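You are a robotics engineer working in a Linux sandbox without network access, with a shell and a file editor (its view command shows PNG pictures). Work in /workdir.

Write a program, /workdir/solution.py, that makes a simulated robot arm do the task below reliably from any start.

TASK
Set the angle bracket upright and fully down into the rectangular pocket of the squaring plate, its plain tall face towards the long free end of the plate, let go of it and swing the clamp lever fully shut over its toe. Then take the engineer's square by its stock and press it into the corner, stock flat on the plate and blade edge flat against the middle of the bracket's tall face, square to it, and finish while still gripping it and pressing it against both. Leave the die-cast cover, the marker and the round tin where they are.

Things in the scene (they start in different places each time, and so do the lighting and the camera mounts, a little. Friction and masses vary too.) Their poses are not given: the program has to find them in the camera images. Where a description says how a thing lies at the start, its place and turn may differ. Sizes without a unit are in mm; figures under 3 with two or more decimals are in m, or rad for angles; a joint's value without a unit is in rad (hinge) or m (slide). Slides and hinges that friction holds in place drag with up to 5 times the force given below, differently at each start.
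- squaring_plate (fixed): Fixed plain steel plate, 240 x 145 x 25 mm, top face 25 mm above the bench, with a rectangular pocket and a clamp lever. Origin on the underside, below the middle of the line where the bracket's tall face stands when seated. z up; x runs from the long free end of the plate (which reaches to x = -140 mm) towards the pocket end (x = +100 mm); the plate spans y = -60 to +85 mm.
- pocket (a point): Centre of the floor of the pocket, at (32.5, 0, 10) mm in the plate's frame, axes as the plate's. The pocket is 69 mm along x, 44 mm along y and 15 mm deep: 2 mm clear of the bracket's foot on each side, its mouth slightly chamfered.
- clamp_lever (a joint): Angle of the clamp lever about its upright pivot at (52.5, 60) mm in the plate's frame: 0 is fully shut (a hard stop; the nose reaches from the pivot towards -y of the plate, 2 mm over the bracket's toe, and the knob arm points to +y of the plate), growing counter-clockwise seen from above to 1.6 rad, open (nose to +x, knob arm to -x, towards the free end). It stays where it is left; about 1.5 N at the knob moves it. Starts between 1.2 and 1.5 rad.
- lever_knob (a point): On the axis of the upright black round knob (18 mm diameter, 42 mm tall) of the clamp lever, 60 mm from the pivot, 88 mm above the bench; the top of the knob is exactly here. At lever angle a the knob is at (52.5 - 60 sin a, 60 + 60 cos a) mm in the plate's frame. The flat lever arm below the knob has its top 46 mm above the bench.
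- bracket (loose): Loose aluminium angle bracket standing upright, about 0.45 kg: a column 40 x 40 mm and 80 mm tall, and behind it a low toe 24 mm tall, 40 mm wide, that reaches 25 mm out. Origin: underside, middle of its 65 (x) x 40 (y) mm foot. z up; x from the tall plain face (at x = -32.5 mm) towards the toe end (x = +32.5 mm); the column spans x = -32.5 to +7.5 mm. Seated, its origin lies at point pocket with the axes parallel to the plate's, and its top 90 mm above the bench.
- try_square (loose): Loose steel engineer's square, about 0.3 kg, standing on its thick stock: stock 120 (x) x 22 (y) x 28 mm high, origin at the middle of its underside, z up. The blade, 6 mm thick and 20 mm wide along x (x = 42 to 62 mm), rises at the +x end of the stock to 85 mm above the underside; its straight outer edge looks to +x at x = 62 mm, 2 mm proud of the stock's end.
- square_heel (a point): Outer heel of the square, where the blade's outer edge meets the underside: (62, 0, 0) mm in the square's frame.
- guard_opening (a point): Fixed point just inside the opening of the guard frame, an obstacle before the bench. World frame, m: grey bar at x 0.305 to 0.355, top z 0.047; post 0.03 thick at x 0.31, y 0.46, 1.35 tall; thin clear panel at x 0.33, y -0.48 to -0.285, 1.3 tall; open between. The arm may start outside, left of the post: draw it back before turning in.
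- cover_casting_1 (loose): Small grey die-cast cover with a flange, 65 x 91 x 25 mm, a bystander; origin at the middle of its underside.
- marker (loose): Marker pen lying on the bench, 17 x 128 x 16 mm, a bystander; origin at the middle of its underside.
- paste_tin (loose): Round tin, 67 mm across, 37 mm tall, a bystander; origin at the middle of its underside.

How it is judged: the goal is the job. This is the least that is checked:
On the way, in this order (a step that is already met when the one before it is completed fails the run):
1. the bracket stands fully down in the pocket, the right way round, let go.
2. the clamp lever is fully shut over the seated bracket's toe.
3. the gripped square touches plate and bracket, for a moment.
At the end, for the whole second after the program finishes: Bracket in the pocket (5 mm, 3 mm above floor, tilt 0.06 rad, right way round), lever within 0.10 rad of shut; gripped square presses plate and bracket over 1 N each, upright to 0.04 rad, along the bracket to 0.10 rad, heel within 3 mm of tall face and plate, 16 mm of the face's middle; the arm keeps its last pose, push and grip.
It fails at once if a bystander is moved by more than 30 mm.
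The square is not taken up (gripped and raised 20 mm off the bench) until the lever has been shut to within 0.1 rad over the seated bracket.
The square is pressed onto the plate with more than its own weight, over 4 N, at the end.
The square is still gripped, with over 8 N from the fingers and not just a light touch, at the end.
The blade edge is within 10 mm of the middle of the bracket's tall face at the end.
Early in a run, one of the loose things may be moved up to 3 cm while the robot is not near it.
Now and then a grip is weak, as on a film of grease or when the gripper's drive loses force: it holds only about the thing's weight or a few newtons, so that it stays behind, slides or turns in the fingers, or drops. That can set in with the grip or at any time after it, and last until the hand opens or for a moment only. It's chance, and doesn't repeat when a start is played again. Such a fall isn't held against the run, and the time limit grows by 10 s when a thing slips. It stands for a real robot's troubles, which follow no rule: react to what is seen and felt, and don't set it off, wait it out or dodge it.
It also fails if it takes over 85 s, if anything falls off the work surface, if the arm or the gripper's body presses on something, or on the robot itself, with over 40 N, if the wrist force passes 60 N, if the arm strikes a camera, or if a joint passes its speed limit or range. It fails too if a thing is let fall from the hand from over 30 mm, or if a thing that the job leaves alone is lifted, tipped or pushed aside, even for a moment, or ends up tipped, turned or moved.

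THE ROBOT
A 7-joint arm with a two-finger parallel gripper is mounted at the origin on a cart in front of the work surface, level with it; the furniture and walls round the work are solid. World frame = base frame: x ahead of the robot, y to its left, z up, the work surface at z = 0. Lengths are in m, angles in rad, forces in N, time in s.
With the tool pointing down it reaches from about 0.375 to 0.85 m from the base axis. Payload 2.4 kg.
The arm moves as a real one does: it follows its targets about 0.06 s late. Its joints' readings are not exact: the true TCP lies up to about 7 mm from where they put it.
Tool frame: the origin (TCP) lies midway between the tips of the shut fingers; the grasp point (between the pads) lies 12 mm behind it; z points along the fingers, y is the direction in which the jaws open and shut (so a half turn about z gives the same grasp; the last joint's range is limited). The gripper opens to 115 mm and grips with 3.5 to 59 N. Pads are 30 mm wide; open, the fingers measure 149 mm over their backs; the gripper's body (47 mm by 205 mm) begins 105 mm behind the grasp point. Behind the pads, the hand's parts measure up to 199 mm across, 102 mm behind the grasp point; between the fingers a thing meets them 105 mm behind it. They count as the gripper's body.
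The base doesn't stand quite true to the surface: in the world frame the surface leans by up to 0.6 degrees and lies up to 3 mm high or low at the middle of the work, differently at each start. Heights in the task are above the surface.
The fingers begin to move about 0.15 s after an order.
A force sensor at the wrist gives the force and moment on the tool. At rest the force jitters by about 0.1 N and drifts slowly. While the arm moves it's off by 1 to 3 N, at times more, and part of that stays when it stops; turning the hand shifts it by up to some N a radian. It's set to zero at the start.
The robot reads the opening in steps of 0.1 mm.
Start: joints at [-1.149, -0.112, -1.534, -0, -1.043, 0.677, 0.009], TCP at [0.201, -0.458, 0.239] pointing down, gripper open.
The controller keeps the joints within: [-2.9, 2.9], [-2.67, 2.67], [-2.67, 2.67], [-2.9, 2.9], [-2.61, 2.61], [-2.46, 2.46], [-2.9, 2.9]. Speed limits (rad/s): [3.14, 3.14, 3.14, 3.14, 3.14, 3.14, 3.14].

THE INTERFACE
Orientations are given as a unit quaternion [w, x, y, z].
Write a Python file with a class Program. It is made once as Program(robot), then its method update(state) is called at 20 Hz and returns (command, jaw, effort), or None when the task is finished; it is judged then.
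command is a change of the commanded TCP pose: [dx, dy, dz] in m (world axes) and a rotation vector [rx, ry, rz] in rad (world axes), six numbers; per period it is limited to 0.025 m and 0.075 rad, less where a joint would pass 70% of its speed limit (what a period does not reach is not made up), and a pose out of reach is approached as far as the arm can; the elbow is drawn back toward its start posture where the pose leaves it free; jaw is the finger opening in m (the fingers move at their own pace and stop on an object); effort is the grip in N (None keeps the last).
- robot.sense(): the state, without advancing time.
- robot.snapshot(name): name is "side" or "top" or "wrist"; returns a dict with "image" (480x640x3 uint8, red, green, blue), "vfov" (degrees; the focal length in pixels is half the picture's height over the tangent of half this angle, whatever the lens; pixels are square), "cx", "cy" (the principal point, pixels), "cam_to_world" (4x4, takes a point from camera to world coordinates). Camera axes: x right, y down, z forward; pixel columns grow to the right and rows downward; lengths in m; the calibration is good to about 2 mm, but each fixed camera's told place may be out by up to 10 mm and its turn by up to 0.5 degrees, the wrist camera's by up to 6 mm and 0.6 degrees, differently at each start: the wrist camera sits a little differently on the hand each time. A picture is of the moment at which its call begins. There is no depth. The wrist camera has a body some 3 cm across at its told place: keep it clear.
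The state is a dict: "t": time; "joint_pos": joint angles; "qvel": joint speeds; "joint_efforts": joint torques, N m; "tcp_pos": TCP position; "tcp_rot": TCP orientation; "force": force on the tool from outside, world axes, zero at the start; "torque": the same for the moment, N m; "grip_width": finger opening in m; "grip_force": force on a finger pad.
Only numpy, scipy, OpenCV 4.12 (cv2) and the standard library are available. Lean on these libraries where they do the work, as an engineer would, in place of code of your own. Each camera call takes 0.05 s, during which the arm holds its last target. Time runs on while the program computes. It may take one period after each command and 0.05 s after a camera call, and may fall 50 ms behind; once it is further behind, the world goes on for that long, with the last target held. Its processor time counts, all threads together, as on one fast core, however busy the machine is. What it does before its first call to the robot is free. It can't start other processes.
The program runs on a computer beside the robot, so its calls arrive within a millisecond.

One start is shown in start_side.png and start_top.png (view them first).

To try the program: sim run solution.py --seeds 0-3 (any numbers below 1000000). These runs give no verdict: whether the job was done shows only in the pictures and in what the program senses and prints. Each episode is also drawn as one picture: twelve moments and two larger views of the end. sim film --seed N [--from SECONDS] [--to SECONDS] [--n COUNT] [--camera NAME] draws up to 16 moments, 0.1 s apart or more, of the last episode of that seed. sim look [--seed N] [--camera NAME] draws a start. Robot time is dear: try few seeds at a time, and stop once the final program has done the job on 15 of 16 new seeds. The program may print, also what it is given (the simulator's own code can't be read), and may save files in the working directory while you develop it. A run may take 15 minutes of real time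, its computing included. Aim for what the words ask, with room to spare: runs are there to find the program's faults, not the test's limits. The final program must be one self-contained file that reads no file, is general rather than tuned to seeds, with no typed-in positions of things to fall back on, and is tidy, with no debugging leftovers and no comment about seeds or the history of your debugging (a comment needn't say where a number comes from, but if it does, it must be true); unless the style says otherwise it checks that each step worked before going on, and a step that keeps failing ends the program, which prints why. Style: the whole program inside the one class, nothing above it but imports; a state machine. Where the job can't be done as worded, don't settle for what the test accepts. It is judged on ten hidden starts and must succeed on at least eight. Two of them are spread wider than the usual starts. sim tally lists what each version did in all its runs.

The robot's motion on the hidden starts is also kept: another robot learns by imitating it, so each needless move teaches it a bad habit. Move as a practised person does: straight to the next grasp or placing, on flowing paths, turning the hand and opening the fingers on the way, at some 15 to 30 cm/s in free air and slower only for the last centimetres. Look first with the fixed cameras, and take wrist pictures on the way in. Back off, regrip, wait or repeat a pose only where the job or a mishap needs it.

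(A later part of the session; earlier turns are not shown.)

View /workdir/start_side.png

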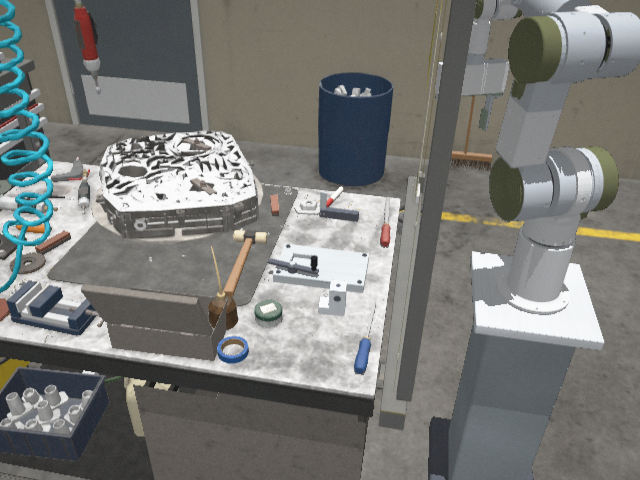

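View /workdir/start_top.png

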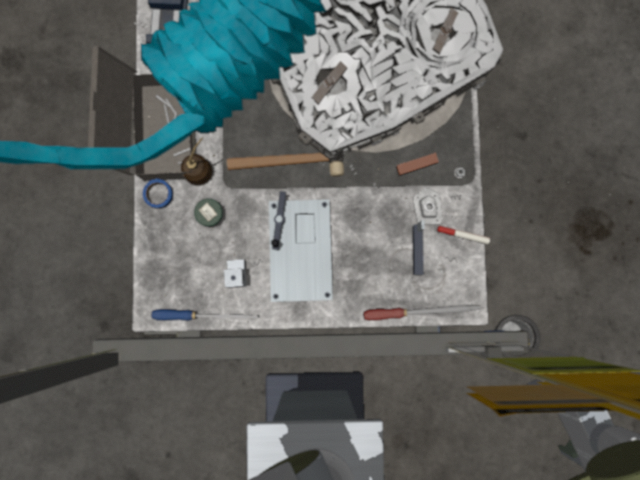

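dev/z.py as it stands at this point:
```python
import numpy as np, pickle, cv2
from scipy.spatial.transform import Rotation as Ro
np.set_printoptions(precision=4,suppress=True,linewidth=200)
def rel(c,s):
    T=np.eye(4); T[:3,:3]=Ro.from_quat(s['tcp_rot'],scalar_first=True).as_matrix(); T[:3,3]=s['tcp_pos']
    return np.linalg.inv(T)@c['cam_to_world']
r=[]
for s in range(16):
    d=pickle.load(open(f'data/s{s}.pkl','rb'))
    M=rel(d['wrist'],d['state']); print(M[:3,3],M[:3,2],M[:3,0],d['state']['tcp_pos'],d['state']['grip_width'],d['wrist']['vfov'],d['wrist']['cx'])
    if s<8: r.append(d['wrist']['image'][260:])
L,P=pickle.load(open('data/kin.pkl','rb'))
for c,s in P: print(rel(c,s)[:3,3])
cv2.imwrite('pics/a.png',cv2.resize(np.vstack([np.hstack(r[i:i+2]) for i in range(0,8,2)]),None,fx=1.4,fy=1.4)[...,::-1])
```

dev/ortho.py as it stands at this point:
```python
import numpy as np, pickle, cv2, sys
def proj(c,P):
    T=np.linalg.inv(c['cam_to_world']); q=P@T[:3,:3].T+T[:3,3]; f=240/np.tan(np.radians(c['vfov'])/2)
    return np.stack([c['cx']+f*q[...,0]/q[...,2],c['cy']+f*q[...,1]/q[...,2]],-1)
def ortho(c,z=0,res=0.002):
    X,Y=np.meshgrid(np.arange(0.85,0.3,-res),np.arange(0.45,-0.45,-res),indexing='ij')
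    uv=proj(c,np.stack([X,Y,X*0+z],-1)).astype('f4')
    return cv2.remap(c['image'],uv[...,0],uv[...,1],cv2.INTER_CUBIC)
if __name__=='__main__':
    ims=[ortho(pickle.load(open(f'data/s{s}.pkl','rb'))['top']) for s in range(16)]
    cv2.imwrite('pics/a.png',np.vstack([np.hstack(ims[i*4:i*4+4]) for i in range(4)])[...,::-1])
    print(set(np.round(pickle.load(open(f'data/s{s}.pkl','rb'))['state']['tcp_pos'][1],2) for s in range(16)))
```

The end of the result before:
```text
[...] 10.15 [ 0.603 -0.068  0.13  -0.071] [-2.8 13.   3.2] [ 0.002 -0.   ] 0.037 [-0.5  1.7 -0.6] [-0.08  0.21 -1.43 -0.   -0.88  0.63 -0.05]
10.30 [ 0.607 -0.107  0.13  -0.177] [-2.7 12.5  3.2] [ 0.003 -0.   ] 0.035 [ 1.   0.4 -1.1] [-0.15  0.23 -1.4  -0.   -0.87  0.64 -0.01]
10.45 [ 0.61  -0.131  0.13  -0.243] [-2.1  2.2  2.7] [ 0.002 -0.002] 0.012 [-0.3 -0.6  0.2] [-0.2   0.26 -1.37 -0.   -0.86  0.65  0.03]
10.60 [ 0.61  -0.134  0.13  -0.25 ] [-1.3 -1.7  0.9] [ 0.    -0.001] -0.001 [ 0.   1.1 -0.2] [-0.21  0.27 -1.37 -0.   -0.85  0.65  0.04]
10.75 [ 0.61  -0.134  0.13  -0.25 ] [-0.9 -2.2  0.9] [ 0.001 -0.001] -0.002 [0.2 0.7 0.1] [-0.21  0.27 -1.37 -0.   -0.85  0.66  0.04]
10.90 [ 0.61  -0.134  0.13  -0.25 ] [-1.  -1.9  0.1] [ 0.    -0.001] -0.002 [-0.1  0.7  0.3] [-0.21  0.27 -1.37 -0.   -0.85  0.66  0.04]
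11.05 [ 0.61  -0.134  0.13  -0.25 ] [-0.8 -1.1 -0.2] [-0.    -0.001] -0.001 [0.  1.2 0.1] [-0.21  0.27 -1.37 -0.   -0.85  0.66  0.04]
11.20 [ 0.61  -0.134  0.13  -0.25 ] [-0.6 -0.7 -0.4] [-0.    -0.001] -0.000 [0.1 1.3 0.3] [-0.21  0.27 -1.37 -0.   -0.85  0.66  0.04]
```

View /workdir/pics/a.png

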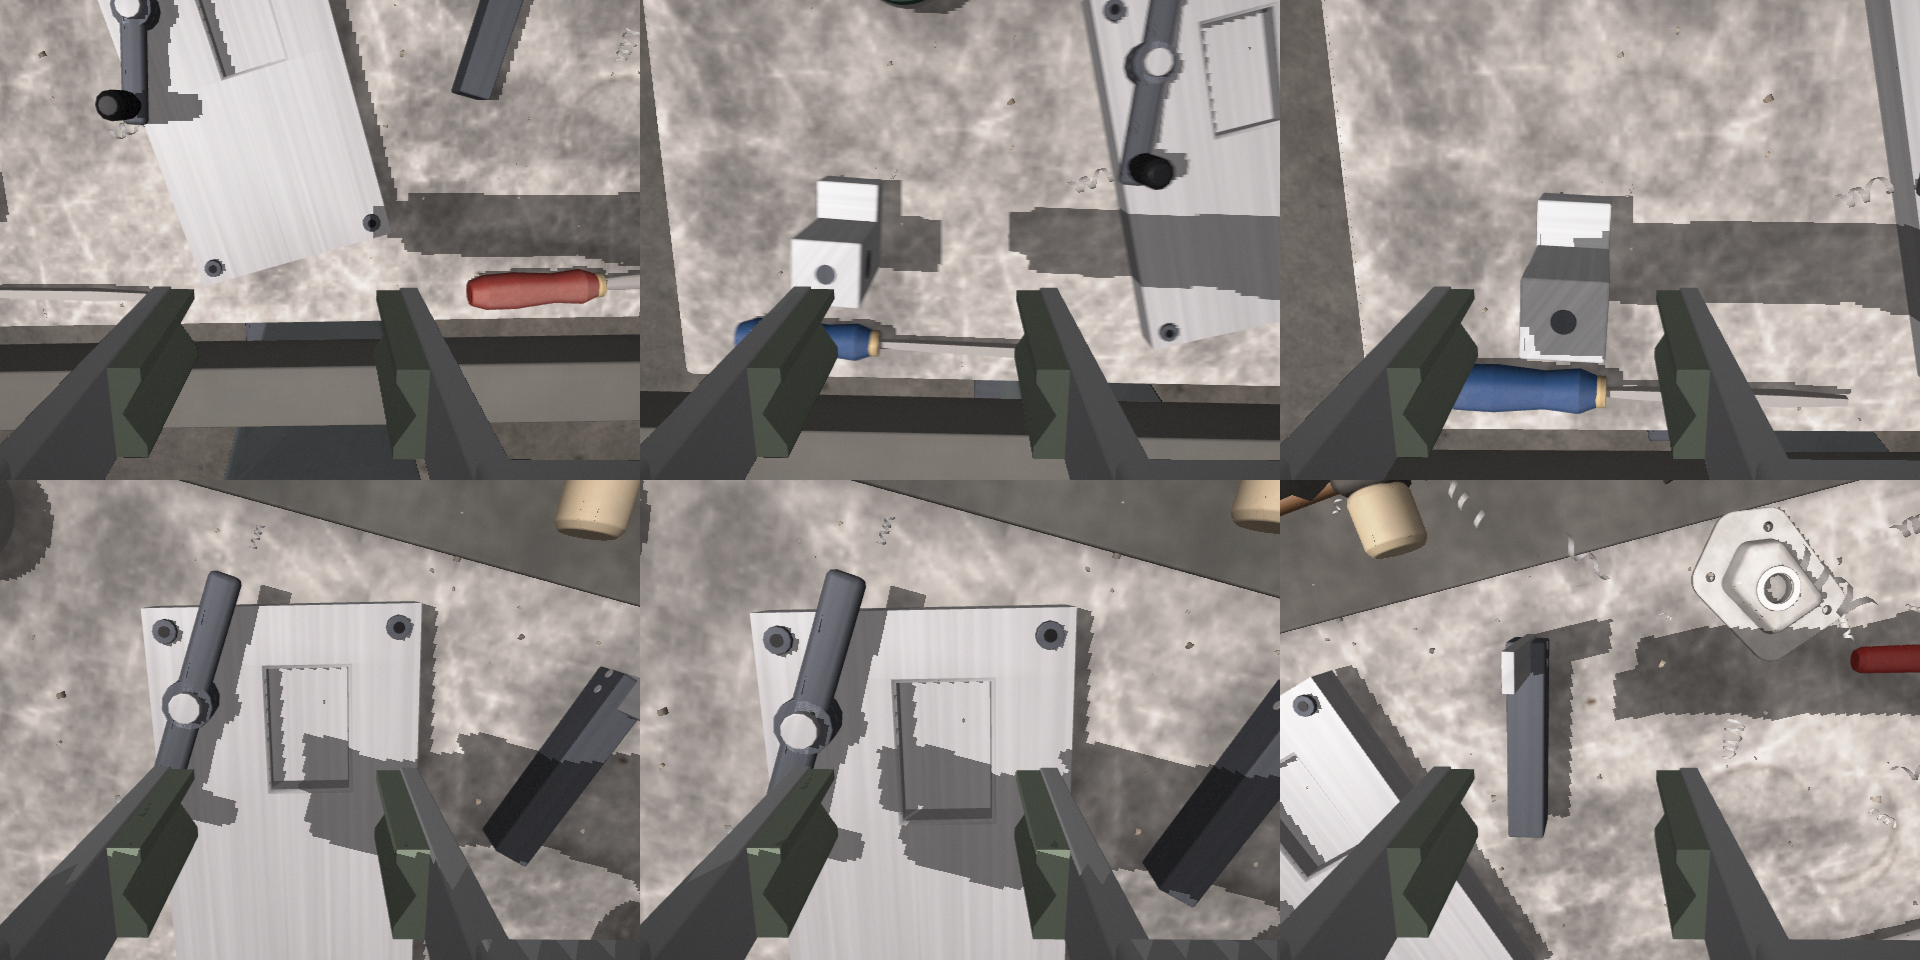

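```bash
cd /workdir; cat > dev/z.py <<'E'
import numpy as np, pickle, cv2
L,P=pickle.load(open('data/survey.pkl','rb'))
def z(i,x,y,w,h,f): return cv2.resize(P[i][0]['image'][y:y+h,x:x+w],None,fx=f,fy=f,interpolation=cv2.INTER_CUBIC)
a=z(4,100,80,360,280,3); b=z(2,210,180,150,210,4)
c=z(5,180,140,120,240,3); d=z(2,350,270,160,200,4)[:720]; e=z(0,80,0,120,144,5)
cv2.imwrite('pics/a.png',np.vstack([np.hstack([a,b]),np.hstack([c,d,e,np.zeros((720,80,3),'u1')])])[...,::-1])
E
python3 dev/z.py
```

View /workdir/pics/a.png

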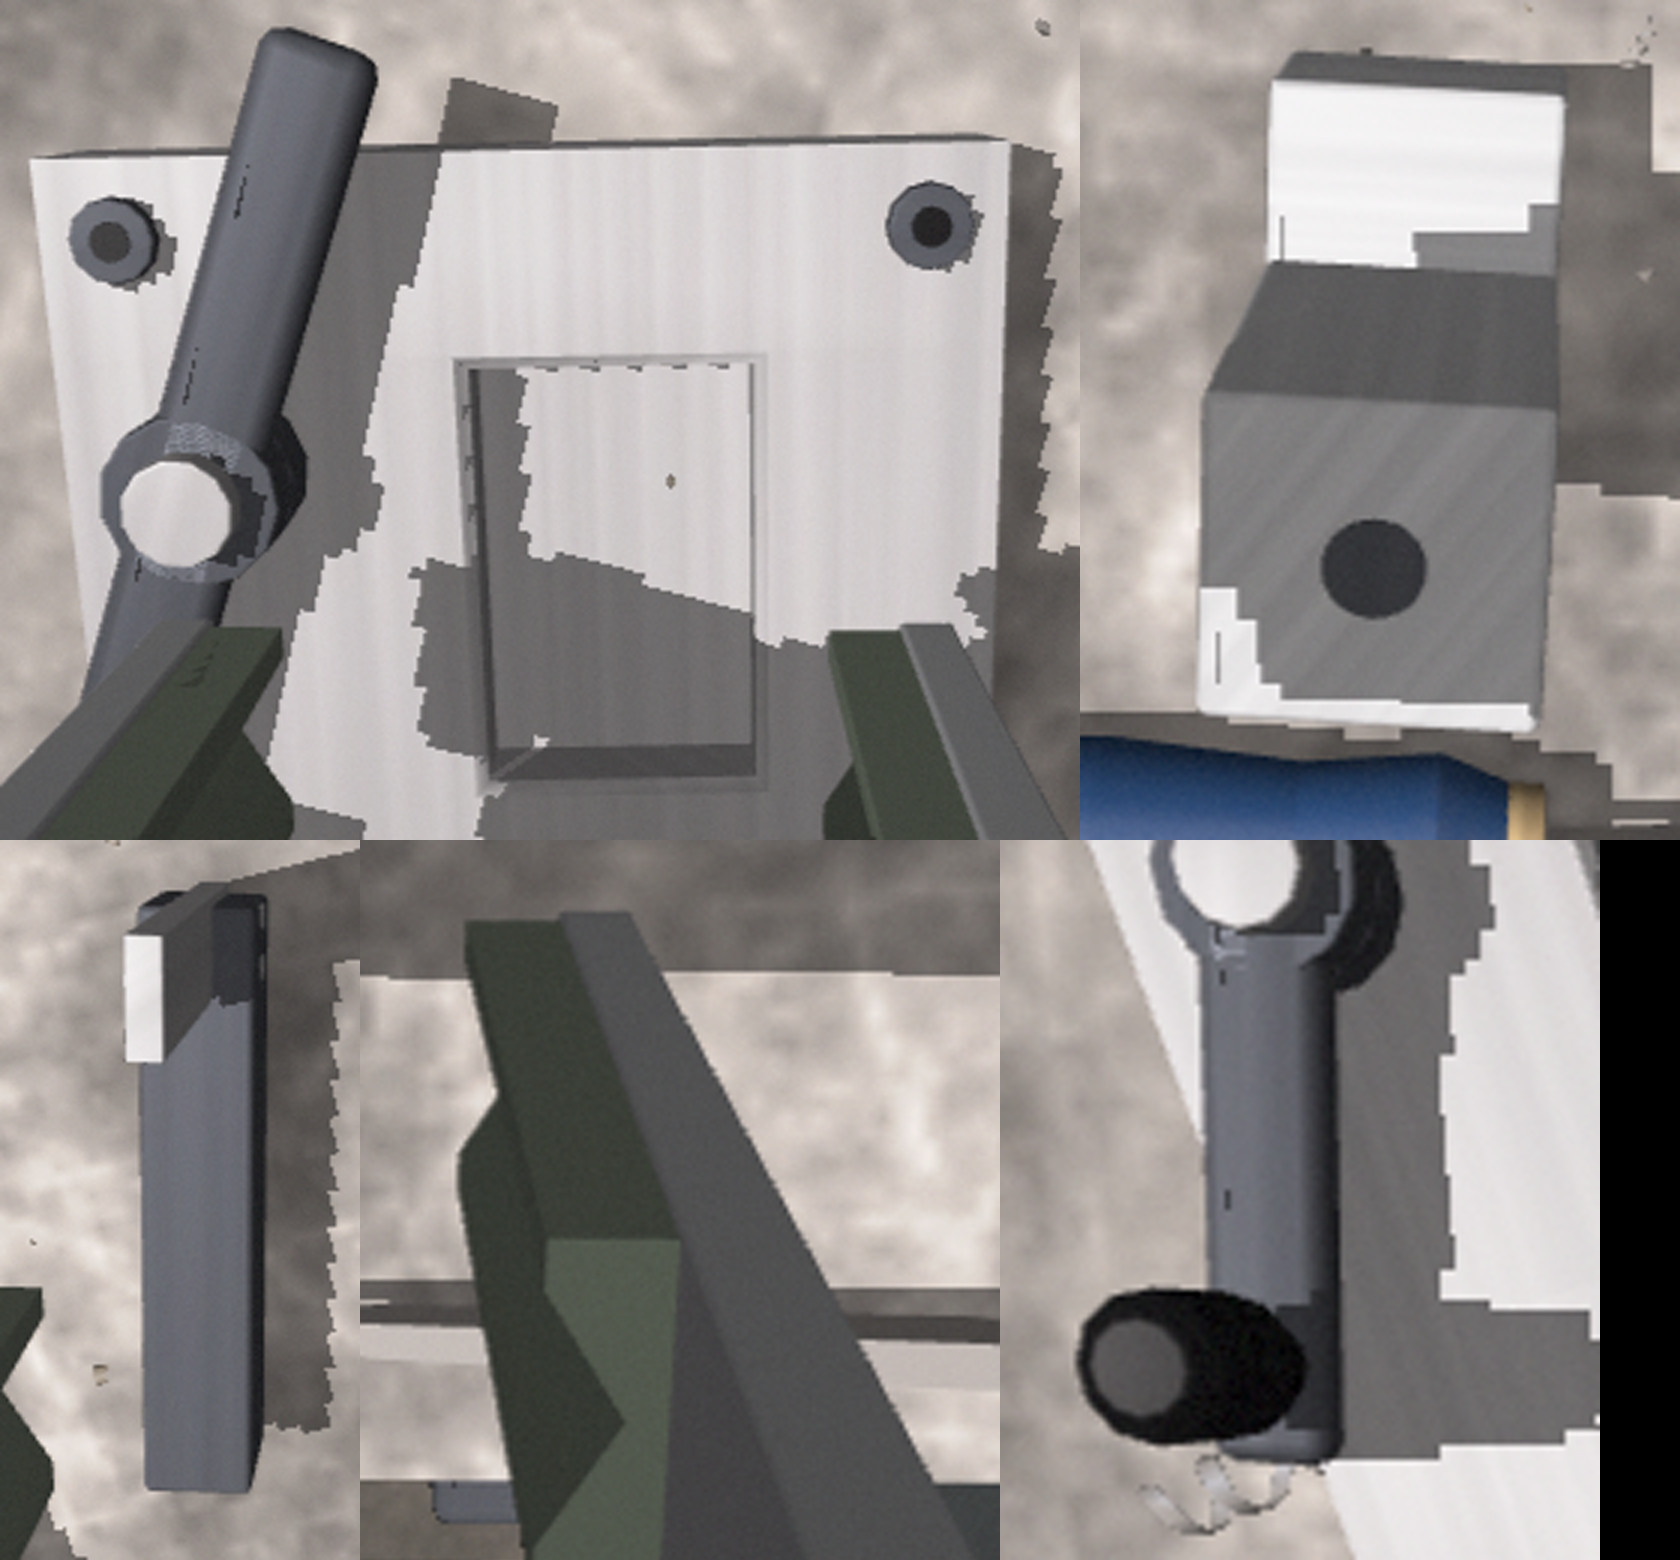

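```bash
cd /workdir; cat > dev/meas.py <<'E'
import numpy as np, pickle, cv2
from scipy.optimize import least_squares
from scipy.spatial.transform import Rotation as Ro
np.set_printoptions(precision=2,suppress=True,linewidth=200)
L,P=pickle.load(open('data/survey.pkl','rb'))
from ortho import proj
c=P[4][0]
def px(x,y): return np.array([100+(x+.5)/3-.5,80+(y+.5)/3-.5])
pts=[((.1,.085,.025),px(31,158)),((.1,-.06,.025),px(1010,142)),((.067,.022,.025),px(467,365)),((.067,-.022,.025),px(754,361)),((-.002,-.022,.024),px(756,777)),((-.002,.022,.024),px(491,781))]
def T(q):
    M=np.eye(4); M[:3,:3]=Ro.from_euler('z',q[3]).as_matrix(); M[:3,3]=q[:3]; return M
A=np.array([p[0] for p in pts]); B=np.array([p[1] for p in pts])
r=least_squares(lambda q:(proj(c,A@T(q)[:3,:3].T+q[:3])-B).ravel(),[.58,.04,0,.25]); print(r.x*1e3,r.fun); M=T(r.x)
def back(uv,z,c=c):
    C=np.linalg.inv(M)@c['cam_to_world']; f=240/np.tan(np.radians(c['vfov'])/2)
    d=C[:3,:3]@[(uv[0]-c['cx'])/f,(uv[1]-c['cy'])/f,1]; return (C[:3,3]+d*(z-C[2,3])/d[2])*1e3
for n,p,zs in [('boltR',(931,226),(.025,.028)),('boltR edge',(886,226),(.028,)),('boltL',(110,241),(.025,.028,.031)),('cap',(175,513),(.046,.05,.052,.055)),('capedge',(119,513),(.052,)),('boss',(101,497),(.046,)),('nose1',(262,30),(.044,)),('nose2',(374,66),(.04,.044)),('cham',(454,358),(.025,))]:
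    print(n,[back(px(*p),z) for z in zs])
print([back(p,.028,P[0][0]) for p in [(213,268),(372,222)]])
print('knob',back((107.5,104.5),.088,P[0][0]),'armend',back((136,124),.044,P[0][0]))
E
cd dev; ln -sf ../data data; python3 meas.py
```

```text
[558.76  34.95  -5.17 265.92] [-0.07 -0.23  0.32 -0.84  0.08  1.34  0.16  1.    0.03 -0.71 -0.57 -0.61]
boltR [array([ 87.51, -48.51,  25.  ]), array([ 87.85, -48.04,  28.  ])]
boltR edge [array([ 87.96, -41.39,  28.  ])]
boltL [array([87.47, 74.61, 25.  ]), array([87.8 , 73.56, 28.  ]), array([88.13, 72.51, 31.  ])]
cap [array([50.86, 62.15, 46.  ]), array([52.01, 60.84, 50.  ]), array([52.58, 60.19, 52.  ]), array([53.44, 59.2 , 55.  ])]
capedge [array([52.72, 68.  , 52.  ])]
boss [array([53.43, 72.5 , 46.  ])]
nose1 [array([117.27,  44.56,  44.  ])]
nose2 [array([112.3 ,  30.61,  40.  ]), array([112.34,  29.89,  44.  ])]
cham [array([68.75, 23.94, 25.  ])]
[array([-128.7 ,   73.51,   28.  ]), array([-128.27,  -47.99,   28.  ])]
knob [-3.74 80.54 88.  ] armend [-16.41  84.02  44.  ]
```

```bash
cd /workdir; cat > dev/head.py <<'E'
import cv2
import numpy as np
from scipy.spatial.transform import Rotation


class Program:
    """Seats the bracket, shuts the clamp lever and presses the square into the corner.

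    A state machine: each state is a generator method that yields one command per period and
    returns the name of the next state. Poses are 4x4 matrices. The "hand" frame sits at the TCP
    with z up the fingers, y across the jaws and x towards the wrist camera.
    """

    # Geometry, in m, each in the frame of its own part.
    TOOL_TO_HAND = np.diag([-1.0, 1.0, -1.0])
    PLATE_TOP = 0.025
    POCKET = (0.0325, 0.0, 0.010)
    PIVOT = (0.0525, 0.060, 0.0)
    KNOB_RADIUS = 0.060
    BOLTS = ((0.088, -0.048, 0.029), (0.088, 0.073, 0.029), (-0.128, 0.073, 0.029), (-0.128, -0.048, 0.029))
    BORE = (-0.0125, 0.0, 0.080)
    HEEL = 0.062
    PAD = (0.0145, 0.008, 0.060)  # half width, thickness, length
    WORK_AREA = ((0.38, 0.76), (-0.46, 0.46))
E
cat > dev/vision.py <<'E'
    # ------------------------------------------------------------------ geometry

    @staticmethod
    def _frame(position=(0.0, 0.0, 0.0), yaw=0.0, pitch=0.0, roll=0.0):
        pose = np.eye(4)
        pose[:3, :3] = Rotation.from_euler("ZYX", [yaw, pitch, roll]).as_matrix()
        pose[:3, 3] = position
        return pose

    @staticmethod
    def _apply(pose, points):
        return np.asarray(points) @ pose[:3, :3].T + pose[:3, 3]

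    @staticmethod
    def _yaw(pose):
        return np.arctan2(pose[1, 0], pose[0, 0])

    @staticmethod
    def _tilt(pose):
        return np.arccos(min(pose[2, 2], 1.0))

    @staticmethod
    def _wrap(angle):
        return (angle + np.pi) % (2 * np.pi) - np.pi

    def _level(self, pose):
        return self._frame(pose[:3, 3], self._yaw(pose))

    # ------------------------------------------------------------------ edge models

    @staticmethod
    def _model(lines, circles=(), solids=(), step=0.004):
        """Edge points and their directions; `solids` are boxes that hide the edges behind them."""
        points, directions = [], []
        for a, b in np.array(lines, float):
            length = np.linalg.norm(b - a)
            count = max(int(length / step), 1)
            points += [a + (b - a) * (i + 0.5) / count for i in range(count)]
            directions += [(b - a) / length] * count
        for centre, radius, axis in circles:
            u, v = np.delete(np.eye(3), axis, 0)
            for angle in np.arange(12) * np.pi / 6:
                points.append(centre + radius * (np.cos(angle) * u + np.sin(angle) * v))
                directions.append(np.cos(angle) * v - np.sin(angle) * u)
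        return {"points": np.array(points), "directions": np.array(directions),
                "solids": np.array(solids, float).reshape(-1, 2, 3)}

    @staticmethod
    def _loop(corners):
        return list(zip(corners, corners[1:] + corners[:1]))

    def _rectangle(self, x0, x1, y0, y1, z):
        return self._loop([(x0, y0, z), (x1, y0, z), (x1, y1, z), (x0, y1, z)])

    def _prism(self, profile, half_width):
        """Edges of an (x, z) profile extruded along y."""
        near, far = ([(x, y, z) for x, z in profile] for y in (-half_width, half_width))
        return self._loop(near) + self._loop(far) + list(zip(near, far))

    def _build_models(self):
        plate = self._model(
            self._rectangle(-0.140, 0.100, -0.060, 0.085, 0.025) + self._rectangle(-0.002, 0.067, -0.022, 0.022, 0.023),
            [(bolt, 0.0065, 2) for bolt in self.BOLTS] + [((*self.PIVOT[:2], 0.052), 0.008, 2)], step=0.008)
        lever = self._model(
            [((x, a, 0.041), (x, b, 0.041)) for x in (-0.008, 0.008) for a, b in ((-0.064, -0.016), (0.016, 0.050))],
            [((0.0, self.KNOB_RADIUS, 0.088), 0.005, 2)])
        bracket = self._model(
            self._prism([(-0.0325, 0), (0.0325, 0), (0.0325, 0.024), (0.0075, 0.024), (0.0075, 0.080),
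                         (-0.0325, 0.080)], 0.020),
            [(self.BORE, 0.006, 2)],
            [((-0.0325, -0.020, 0), (0.0075, 0.020, 0.080)), ((-0.0325, -0.020, 0), (0.0325, 0.020, 0.024))])
        square = self._model(
            self._prism([(-0.060, 0), (0.060, 0), (0.060, 0.028), (-0.060, 0.028)], 0.011)
            + self._prism([(0.042, 0.028), (0.062, 0.028), (0.062, 0.085), (0.042, 0.085)], 0.003),
            solids=[((-0.060, -0.011, 0), (0.060, 0.011, 0.028)), ((0.042, -0.003, 0), (0.062, 0.003, 0.085))],
            step=0.005)
        return {"plate": plate, "lever": lever, "bracket": bracket, "square": square}

    def _pad_model(self, opening):
        """The pads' faces that look towards the wrist camera, in the hand frame."""
        half, thick, length = self.PAD
        lines = []
        for side in (-1, 1):
            inner, outer = side * opening / 2, side * (opening / 2 + thick)
            lines += self._loop([(half, inner, 0), (half, outer, 0), (half, outer, length), (half, inner, length)])
            lines += [((half, outer, length), (-half, outer, length)), ((-half, inner, length), (-half, outer, length))]
            lines += [((half, inner, 0), (half, outer, 0))] * 2
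        return self._model(lines, step=0.002)

    # ------------------------------------------------------------------ pictures

    def _view(self, shot, camera):
        """A picture prepared for edge work: log brightness and log greenness, so shade matters little."""
        log = cv2.LUT(shot["image"], np.log(np.arange(256, dtype=np.float32) + 12))
        feature = cv2.transform(log, np.array([[0.33, 0.34, 0.33], [-1.0, 2.0, -1.0]], np.float32))
        return {"feature": cv2.GaussianBlur(feature, (0, 0), 0.7), "camera": camera,
                "focal": len(log) / 2 / np.tan(np.radians(shot["vfov"]) / 2),
                "centre": np.array([shot["cx"], shot["cy"]]), "clear": np.ones(log.shape[:2], np.uint8)}

    def _pixels(self, view, points):
        local = self._apply(np.linalg.inv(view["camera"]), points)
        return view["centre"] + view["focal"] * local[..., :2] / np.maximum(local[..., 2:], 0.01)

    def _masked(self, view, pose, boxes):
        """The view with the given boxes blanked out."""
        clear = view["clear"].copy()
        for box in boxes:
            corners = np.stack(np.meshgrid(*np.transpose(box)), -1).reshape(-1, 3)
            hull = cv2.convexHull(self._pixels(view, self._apply(pose, corners)).astype(np.int32))
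            cv2.fillConvexPoly(clear, hull, 0)
            cv2.polylines(clear, [hull], True, 0, 7)
        return {**view, "clear": clear}

    @staticmethod
    def _sample(image, pixels, interpolation=cv2.INTER_LINEAR):
        return cv2.remap(image, pixels.astype(np.float32), None, interpolation)

    def _outline(self, view, model, pose):
        """The model's edge points that face the camera: world points, pixels and image normals."""
        points = model["points"]
        ray = self._apply(np.linalg.inv(pose), view["camera"][:3, 3]) - points + 1e-9
        seen = np.ones(len(points), bool)
        for low, high in model["solids"]:
            a, b = (low + 0.0002 - points) / ray, (high - 0.0002 - points) / ray
            seen &= np.maximum(np.minimum(a, b).max(1), 0) > np.maximum(a, b).min(1)
        world = self._apply(pose, points[seen])
        pixels = self._pixels(view, world)
        along = self._pixels(view, world + 0.001 * model["directions"][seen] @ pose[:3, :3].T) - pixels
        along /= np.linalg.norm(along, axis=1, keepdims=True) + 1e-9
        return world, pixels, along[:, ::-1] * [1, -1]

    def _edge_field(self, view, blur):
        """Edge direction at each pixel as a doubled-angle vector, of length near 1 on a clear edge."""
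        key = ("field", blur)
        if key not in view:
            gx, gy = (cv2.Sobel(view["feature"], -1, *order, scale=1 / 8) for order in ((1, 0), (0, 1)))
            both = np.ones((1, 2), np.float32)
            xx, yy, xy = (cv2.transform(product, both) for product in (gx * gx, gy * gy, gx * gy))
            gain = view["clear"] / (xx + yy + np.float32(0.03 ** 2))
            view[key] = cv2.GaussianBlur(cv2.merge([(xx - yy) * gain, 2 * xy * gain]), (0, 0), blur)
        return view[key]

    def _scores(self, view, model, pose, shifts, blur):
        """How well the model's edges agree with the picture for each world shift of the pose."""
        world, _, normals = self._outline(view, model, pose)
        to_camera = np.linalg.inv(view["camera"])
        local = self._apply(to_camera, world).astype(np.float32)
        moved = (shifts @ to_camera[:3, :3].T).astype(np.float32)
        x, y, z = (moved[:, None, i] + local[None, :, i] for i in range(3))
        scale = np.float32(view["focal"]) / z
        cx, cy = view["centre"].astype(np.float32)
        field = cv2.remap(self._edge_field(view, blur), x * scale + cx, y * scale + cy, cv2.INTER_NEAREST)
        doubled = np.c_[normals[:, 0] ** 2 - normals[:, 1] ** 2, 2 * normals[:, 0] * normals[:, 1]]
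        return np.einsum("ij,j->i", field.reshape(len(shifts), -1), doubled.ravel().astype(np.float32)) / len(world)

    def _search(self, view, model, pose, radius, step, turns, blur, pivot=(0.0, 0.0, 0.0)):
        """Best (score, pose) on a grid of level shifts and of turns about `pivot`."""
        axis = np.arange(-round(radius / step), round(radius / step) + 1) * step
        shifts = np.stack(np.meshgrid(axis, axis, [0.0]), -1).reshape(-1, 3)
        shifts = shifts[np.linalg.norm(shifts, axis=1) <= radius + step / 2]
        best = (-1.0, pose)
        for turn in turns:
            trial = pose @ self._frame(pivot, turn) @ self._frame(-np.array(pivot))
            scores = self._scores(view, model, trial, shifts, blur)
            if scores.max() > best[0]:
                trial[:3, 3] += shifts[scores.argmax()]
                best = (scores.max(), trial)
        return best

    def _edge_hits(self, view, pixels, normals, reach):
        """Offsets (px) and weights of the picture's edges along each normal."""
        steps = np.arange(-reach - 1.5, reach + 2)
        line = pixels[:, None] + steps[:, None] * normals[:, None]
        along = normals[:, None, ::-1] * [1.5, -1.5]
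        profile = sum(self._sample(view["feature"], line + k * along) for k in (-1, 0, 1)) / 3
        slope = np.linalg.norm(np.diff(profile, axis=1), axis=2)
        left, mid, right = slope[:, :-2], slope[:, 1:-1], slope[:, 2:]
        peak = (mid > left) & (mid >= right)
        offsets = np.arange(-reach, reach + 1) + peak * 0.5 * (right - left) / np.maximum(2 * mid - left - right, 1e-6)
        return offsets, peak * mid ** 2 / (mid ** 2 + 0.035 ** 2)

    def _fit(self, view, model, pose, sigma, reaches=(5, 3), pivot=(0.0, 0.0, 0.0)):
        """Pulls the model's edges onto the picture's. Returns the pose and the share of edge matched.

        `sigma` is the prior spread of (x, y, z, roll, pitch, yaw) in the model's frame, about `pivot`.
        """
        stiffness = np.diag(1 / np.maximum(sigma, 1e-6) ** 2)
        total, match = np.zeros(6), 0.0
        size = np.array(view["clear"].shape[::-1])
        for reach in reaches:
            world, pixels, normals = self._outline(view, model, pose)
            usable = ((pixels > reach + 3) & (pixels < size - reach - 4)).all(1)
            usable &= self._sample(view["clear"], pixels[None], cv2.INTER_NEAREST)[0] > 0
            if usable.sum() < max(12, 0.2 * len(usable)):
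                return pose, 0.0
            world, pixels, normals = world[usable], pixels[usable], normals[usable]
            offsets, strength = self._edge_hits(view, pixels, normals, reach)
            arms = world - self._apply(pose, pivot)
            motions = [np.broadcast_to(axis, arms.shape) for axis in pose[:3, :3].T]
            motions += [np.cross(axis, arms) for axis in pose[:3, :3].T]
            jacobian = ((self._pixels(view, world + 1e-4 * np.array(motions)) - pixels) * normals).sum(2).T / 1e-4
            change = np.zeros(6)
            for width in np.geomspace(reach / 2, 0.7, 6):
                near = strength * np.exp(-0.5 * ((offsets - (jacobian @ change)[:, None]) / width) ** 2)
                weight = near / (near.sum(1, keepdims=True) + 0.15) / 2.0 ** 2
                change = np.linalg.solve(jacobian.T * weight.sum(1) @ jacobian + stiffness,
                                         jacobian.T @ (weight * offsets).sum(1) - stiffness @ total)
            total += change
            match = near.max(1).mean()
            pose = pose @ self._frame(change[:3] + pivot, *change[:2:-1]) @ self._frame(-np.array(pivot))
        return pose, match

    # ------------------------------------------------------------------ finding things from the fixed cameras

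    def _plan_view(self, view, height, cell=0.002):
        """Brightness of the work area as if seen from straight above, and each cell's world point."""
        (x0, x1), (y0, y1) = self.WORK_AREA
        grid = np.stack(np.meshgrid(np.arange(x0, x1, cell), np.arange(y0, y1, cell), [height]), -1)[:, :, 0]
        return self._sample(view["feature"], self._pixels(view, grid))[..., 0].copy(), grid

    @staticmethod
    def _peaks(response, count, spacing):
        rows, cols = np.nonzero(response == cv2.dilate(response, np.ones((spacing, spacing), np.uint8)))
        order = np.argsort(-response[rows, cols])[:count]
        return rows[order], cols[order]

    def _dark_spots(self, view, height, count):
        """World points of the clearest bolt-sized dark spots, were they at the given height."""
        plan, grid = self._plan_view(view, height)
        plan = cv2.GaussianBlur(plan, (0, 0), 1.0)
        disc = cv2.getStructuringElement(cv2.MORPH_ELLIPSE, (11, 11))
        depth = cv2.morphologyEx(plan, cv2.MORPH_BLACKHAT, disc)
        response = cv2.GaussianBlur(depth, (0, 0), 1.0) - 1.5 * cv2.GaussianBlur(depth, (0, 0), 5.0)
        return grid[self._peaks(response, count, 7)]

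    def _find_plate(self, top):
        """Tries pairs of dark spots as two of the plate's bolts and keeps the best outline."""
        bolts = np.array(self.BOLTS)
        spots = self._dark_spots(top, bolts[0, 2], 40)
        spans = spots[None] - spots[:, None]
        best = (-1.0, None)
        for first, second in ((0, 3), (1, 2), (3, 1), (2, 0)):
            span = bolts[second] - bolts[first]
            for i, j in np.argwhere(abs(np.linalg.norm(spans, axis=2) - np.linalg.norm(span)) < 0.006):
                yaw = np.arctan2(*spans[i, j, 1::-1]) - np.arctan2(*span[1::-1])
                pose = self._frame((spots[i] + spots[j]) / 2, yaw) @ self._frame(-bolts[[first, second]].mean(0))
                misses = np.linalg.norm(self._apply(pose, bolts)[:, None] - spots, axis=2).min(1)
                if (misses < 0.007).sum() >= 3:
                    best = max(best, self._search(top, self.models["plate"], pose, 0.002, 0.002, [0], 0.7),
                               key=lambda entry: entry[0])
        if best[0] < 0.25:
            return None
        return self._fit(top, self.models["plate"], best[1], [0.005, 0.005, 0, 0, 0, 0.03], (2,))[0]

    def _find_lever(self, view, plate, angles, blur):
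        """Lever angle that fits the picture best, and its score."""
        hinge = plate @ self._frame(self.PIVOT)
        score, pose = self._search(view, self.models["lever"], hinge, 0.0, 1.0, angles, blur)
        return self._wrap(self._yaw(pose) - self._yaw(plate)), score

    def _confirm(self, top, side, name, guesses, pivot):
        """Of the (pose, turns) guesses, the pose that the top and side pictures support best."""
        model, best = self.models[name], (-1.0, None)
        for guess, turns in guesses:
            above, pose = self._search(top, model, guess, 0.004, 0.002, turns, 0.7, pivot)
            beside = self._search(side, model, pose, 0.006, 0.002, [0], 0.7)[0]
            best = max(best, ((above + beside) / 2, pose), key=lambda entry: entry[0])
        return best

    def _find_bracket(self, top, side):
        """Tries dark spots as the bore in the bracket's top."""
        model, bore = self.models["bracket"], np.array(self.BORE)
        spots = self._dark_spots(top, bore[2], 30)
        turns = np.arange(-np.pi, np.pi, np.pi / 16)
        face = self._model(self._rectangle(-0.020, 0.020, -0.020, 0.020, 0), [((0, 0, 0), 0.006, 2)])
        ranked = sorted((self._search(top, face, self._frame(spot), 0.002, 0.002, turns[:8], 0.7) for spot in spots),
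                        key=lambda entry: -entry[0])
        guesses = [(pose @ self._frame(yaw=quarter * np.pi / 2) @ self._frame(-bore), (-0.1, 0, 0.1))
                   for _, pose in ranked[:4] for quarter in range(4)]
        return self._confirm(top, side, "bracket", guesses, bore)

    def _find_square(self, top, side):
        """Tries dark bars as the square's stock."""
        plan, grid = self._plan_view(top, 0.028, 0.004)
        yaws = np.arange(0, np.pi, np.pi / 24)
        across, along = np.mgrid[-20:21, -20:21] * 0.004
        responses = []
        for yaw in yaws:
            u, v = along * np.cos(yaw) + across * np.sin(yaw), across * np.cos(yaw) - along * np.sin(yaw)
            bar = (abs(u) < 0.060) & (abs(v) < 0.010)
            rims = [(abs(u) < 0.060) & (abs(v - offset) < 0.004) for offset in (-0.021, 0.021)]
            responses.append(np.minimum(*(cv2.filter2D(plan, -1, rim / rim.sum() - bar / bar.sum()) for rim in rims)))
        rows, cols = self._peaks(np.max(responses, 0), 5, 13)
        guesses = []
        for row, col in zip(rows, cols):
            yaw = yaws[np.argmax([response[row, col] for response in responses])]
            rough = self._frame(grid[row, col] * [1, 1, 0], yaw)
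            for end in (0, np.pi):
                pose = self._search(top, self.models["square"], rough @ self._frame(yaw=end), 0.016, 0.002,
                                    (-0.06, 0, 0.06), 0.7)[1]
                guesses.append((pose, (-0.03, 0, 0.03)))
        return self._confirm(top, side, "square", guesses, (0, 0, 0))
E
cat > dev/t1.py <<'E'
import pickle,time,sys,numpy as np,cv2
cv2.setNumThreads(1)
np.set_printoptions(precision=3,suppress=True,linewidth=200)
exec(open('dev/head.py').read()+open('dev/vision.py').read())
p=Program(); p.models=p._build_models()
def draw(im,v,m,T,f,o):
    for u in p._outline(v,m,T)[1]: cv2.circle(im,tuple((((u-o)+.5)*f-.5).round().astype(int)),1,(255,0,0),-1)
R=[]
for s in range(16):
    d=pickle.load(open(f'data/s{s}.pkl','rb')); t=[time.process_time()]
    top=p._view(d['top'],d['top']['cam_to_world']); side=p._view(d['side'],d['side']['cam_to_world'])
    pl=p._find_plate(top); t.append(time.process_time())
    sc,ps=p._search(side,p.models['plate'],pl,0.05,0.003,[0],0.7)
    side['camera']=side['camera'].copy(); side['camera'][:3,3]+=pl[:3,3]-ps[:3,3]
    a=p._find_lever(top,pl,np.arange(0,1.7,.03),0.7);t.append(time.process_time())
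    sb,b=p._find_bracket(top,side);t.append(time.process_time()); sq,q=p._find_square(top,side);t.append(time.process_time())
    print(s,'side %.2f'%sc,(pl-ps)[:2,3],np.array(a),'%.2f %.2f'%(sb,sq),[np.r_[T[:2,3],p._yaw(T)] for T in (pl,b,q)],np.diff(t))
    A=cv2.resize(d['top']['image'][160:340,120:500],None,fx=1.6,fy=1.6); B=cv2.resize(d['side']['image'][180:360,200:420],None,fx=1.6,fy=1.6)
    for n,T in (('plate',pl),('bracket',b),('square',q),('lever',pl@p._frame(p.PIVOT,a[0]))):
        draw(A,top,p.models[n],T,1.6,[120,160]); draw(B,side,p.models[n],T,1.6,[200,180])
    R.append(np.hstack([A,B]))
cv2.imwrite('pics/a.png',np.vstack([np.hstack(R[i:i+2]) for i in range(0,16,2)])[...,::-1])
E
python3 dev/t1.py
```

View /workdir/pics/a.png

```text
0 side 0.48 [ 0.012 -0.018] [1.41 0.55] 0.38 0.51 [array([0.611, 0.002, 0.224]), array([0.573, 0.339, 0.785]), array([ 0.618, -0.132, -0.333])] [0.066 0.018 0.061 0.104]
1 side 0.41 [-0.003  0.012] [1.32  0.771] 0.54 0.63 [array([ 0.56 , -0.026, -0.109]), array([ 0.48 ,  0.279, -0.393]), array([ 0.52 , -0.222,  0.352])] [0.031 0.016 0.061 0.102]
2 side 0.31 [-0.003 -0.021] [1.23  0.652] 0.50 0.47 [array([0.578, 0.039, 0.269]), array([ 0.502,  0.299, -0.1  ]), array([0.604, 0.11 , 3.011])] [0.032 0.016 0.062 0.102]
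3 side 0.34 [0. 0.] [1.35  0.769] 0.48 0.63 [array([0.531, 0.014, 0.053]), array([ 0.512,  0.159, -0.393]), array([ 0.546, -0.174,  0.161])] [0.032 0.016 0.065 0.116]
4 side 0.44 [-0.009 -0.006] [1.38  0.746] 0.46 0.59 [array([ 0.556, -0.028, -0.135]), array([0.622, 0.255, 0.1  ]), array([ 0.492, -0.296, -0.333])] [0.031 0.016 0.06  0.107]
5 side 0.47 [ 0.    -0.006] [1.44 0.63] 0.46 0.58 [array([ 0.578,  0.132, -0.003]), array([0.56 , 0.308, 0.196]), array([ 0.576, -0.18 , -0.06 ])] [0.028 0.021 0.063 0.106]
6 side 0.49 [ 0.    -0.006] [1.44  0.685] 0.43 0.63 [array([ 0.573,  0.009, -0.043]), array([ 0.534, -0.236,  0.685]), array([ 0.546,  0.348, -0.09 ])] [0.03  0.017 0.066 0.115]
7 side 0.45 [ 0.    -0.006] [1.47  0.725] 0.37 0.67 [array([ 0.567, -0.051, -0.287]), array([ 0.546, -0.183, -0.096]), array([ 0.54,  0.26, -0.09])] [0.029 0.016 0.062 0.107]
8 side 0.40 [0.006 0.015] [1.2   0.758] 0.46 0.59 [array([ 0.574, -0.018,  0.117]), array([ 0.614, -0.143,  0.589]), array([ 0.504,  0.18 , -0.624])] [0.033 0.016 0.066 0.112]
9 side 0.41 [ 0.009 -0.03 ] [1.35  0.712] 0.42 0.63 [array([ 0.592,  0.025, -0.014]), array([ 0.514, -0.2  , -0.689]), array([ 0.594,  0.272, -0.101])] [0.03  0.015 0.063 0.107]
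10 side 0.43 [ 0.    -0.018] [1.41  0.497] 0.37 0.60 [array([ 0.602, -0.004, -0.218]), array([ 0.57 ,  0.239, -0.1  ]), array([ 0.5  , -0.218,  0.101])] [0.034 0.016 0.06  0.11 ]
11 side 0.34 [-0.03  -0.003] [1.26  0.725] 0.46 0.36 [array([ 0.558,  0.058, -0.037]), array([ 0.505, -0.128, -0.493]), array([ 0.498,  0.352, -0.352])] [0.033 0.015 0.06  0.105]
12 side 0.47 [-0.006  0.006] [1.35  0.785] 0.40 0.63 [array([ 0.573,  0.015, -0.032]), array([ 0.506, -0.159, -0.1  ]), array([ 0.566,  0.198, -0.131])] [0.028 0.013 0.061 0.11 ]
13 side 0.44 [0.015 0.006] [1.29  0.772] 0.40 0.56 [array([ 0.585,  0.022, -0.051]), array([0.536, 0.37 , 0.689]), array([ 0.588, -0.216,  0.393])] [0.027 0.014 0.059 0.104]
14 side 0.41 [-0.012  0.006] [1.38  0.729] 0.39 0.60 [array([ 0.565,  0.062, -0.115]), array([ 0.618, -0.11 ,  0.196]), array([0.514, 0.386, 0.   ])] [0.028 0.014 0.058 0.105]
15 side 0.49 [ 0.009 -0.009] [1.5   0.588] 0.49 0.61 [array([0.6  , 0.007, 0.188]), array([ 0.558,  0.197, -0.1  ]), array([ 0.552, -0.23 , -0.333])] [0.027 0.014 0.058 0.105]
```

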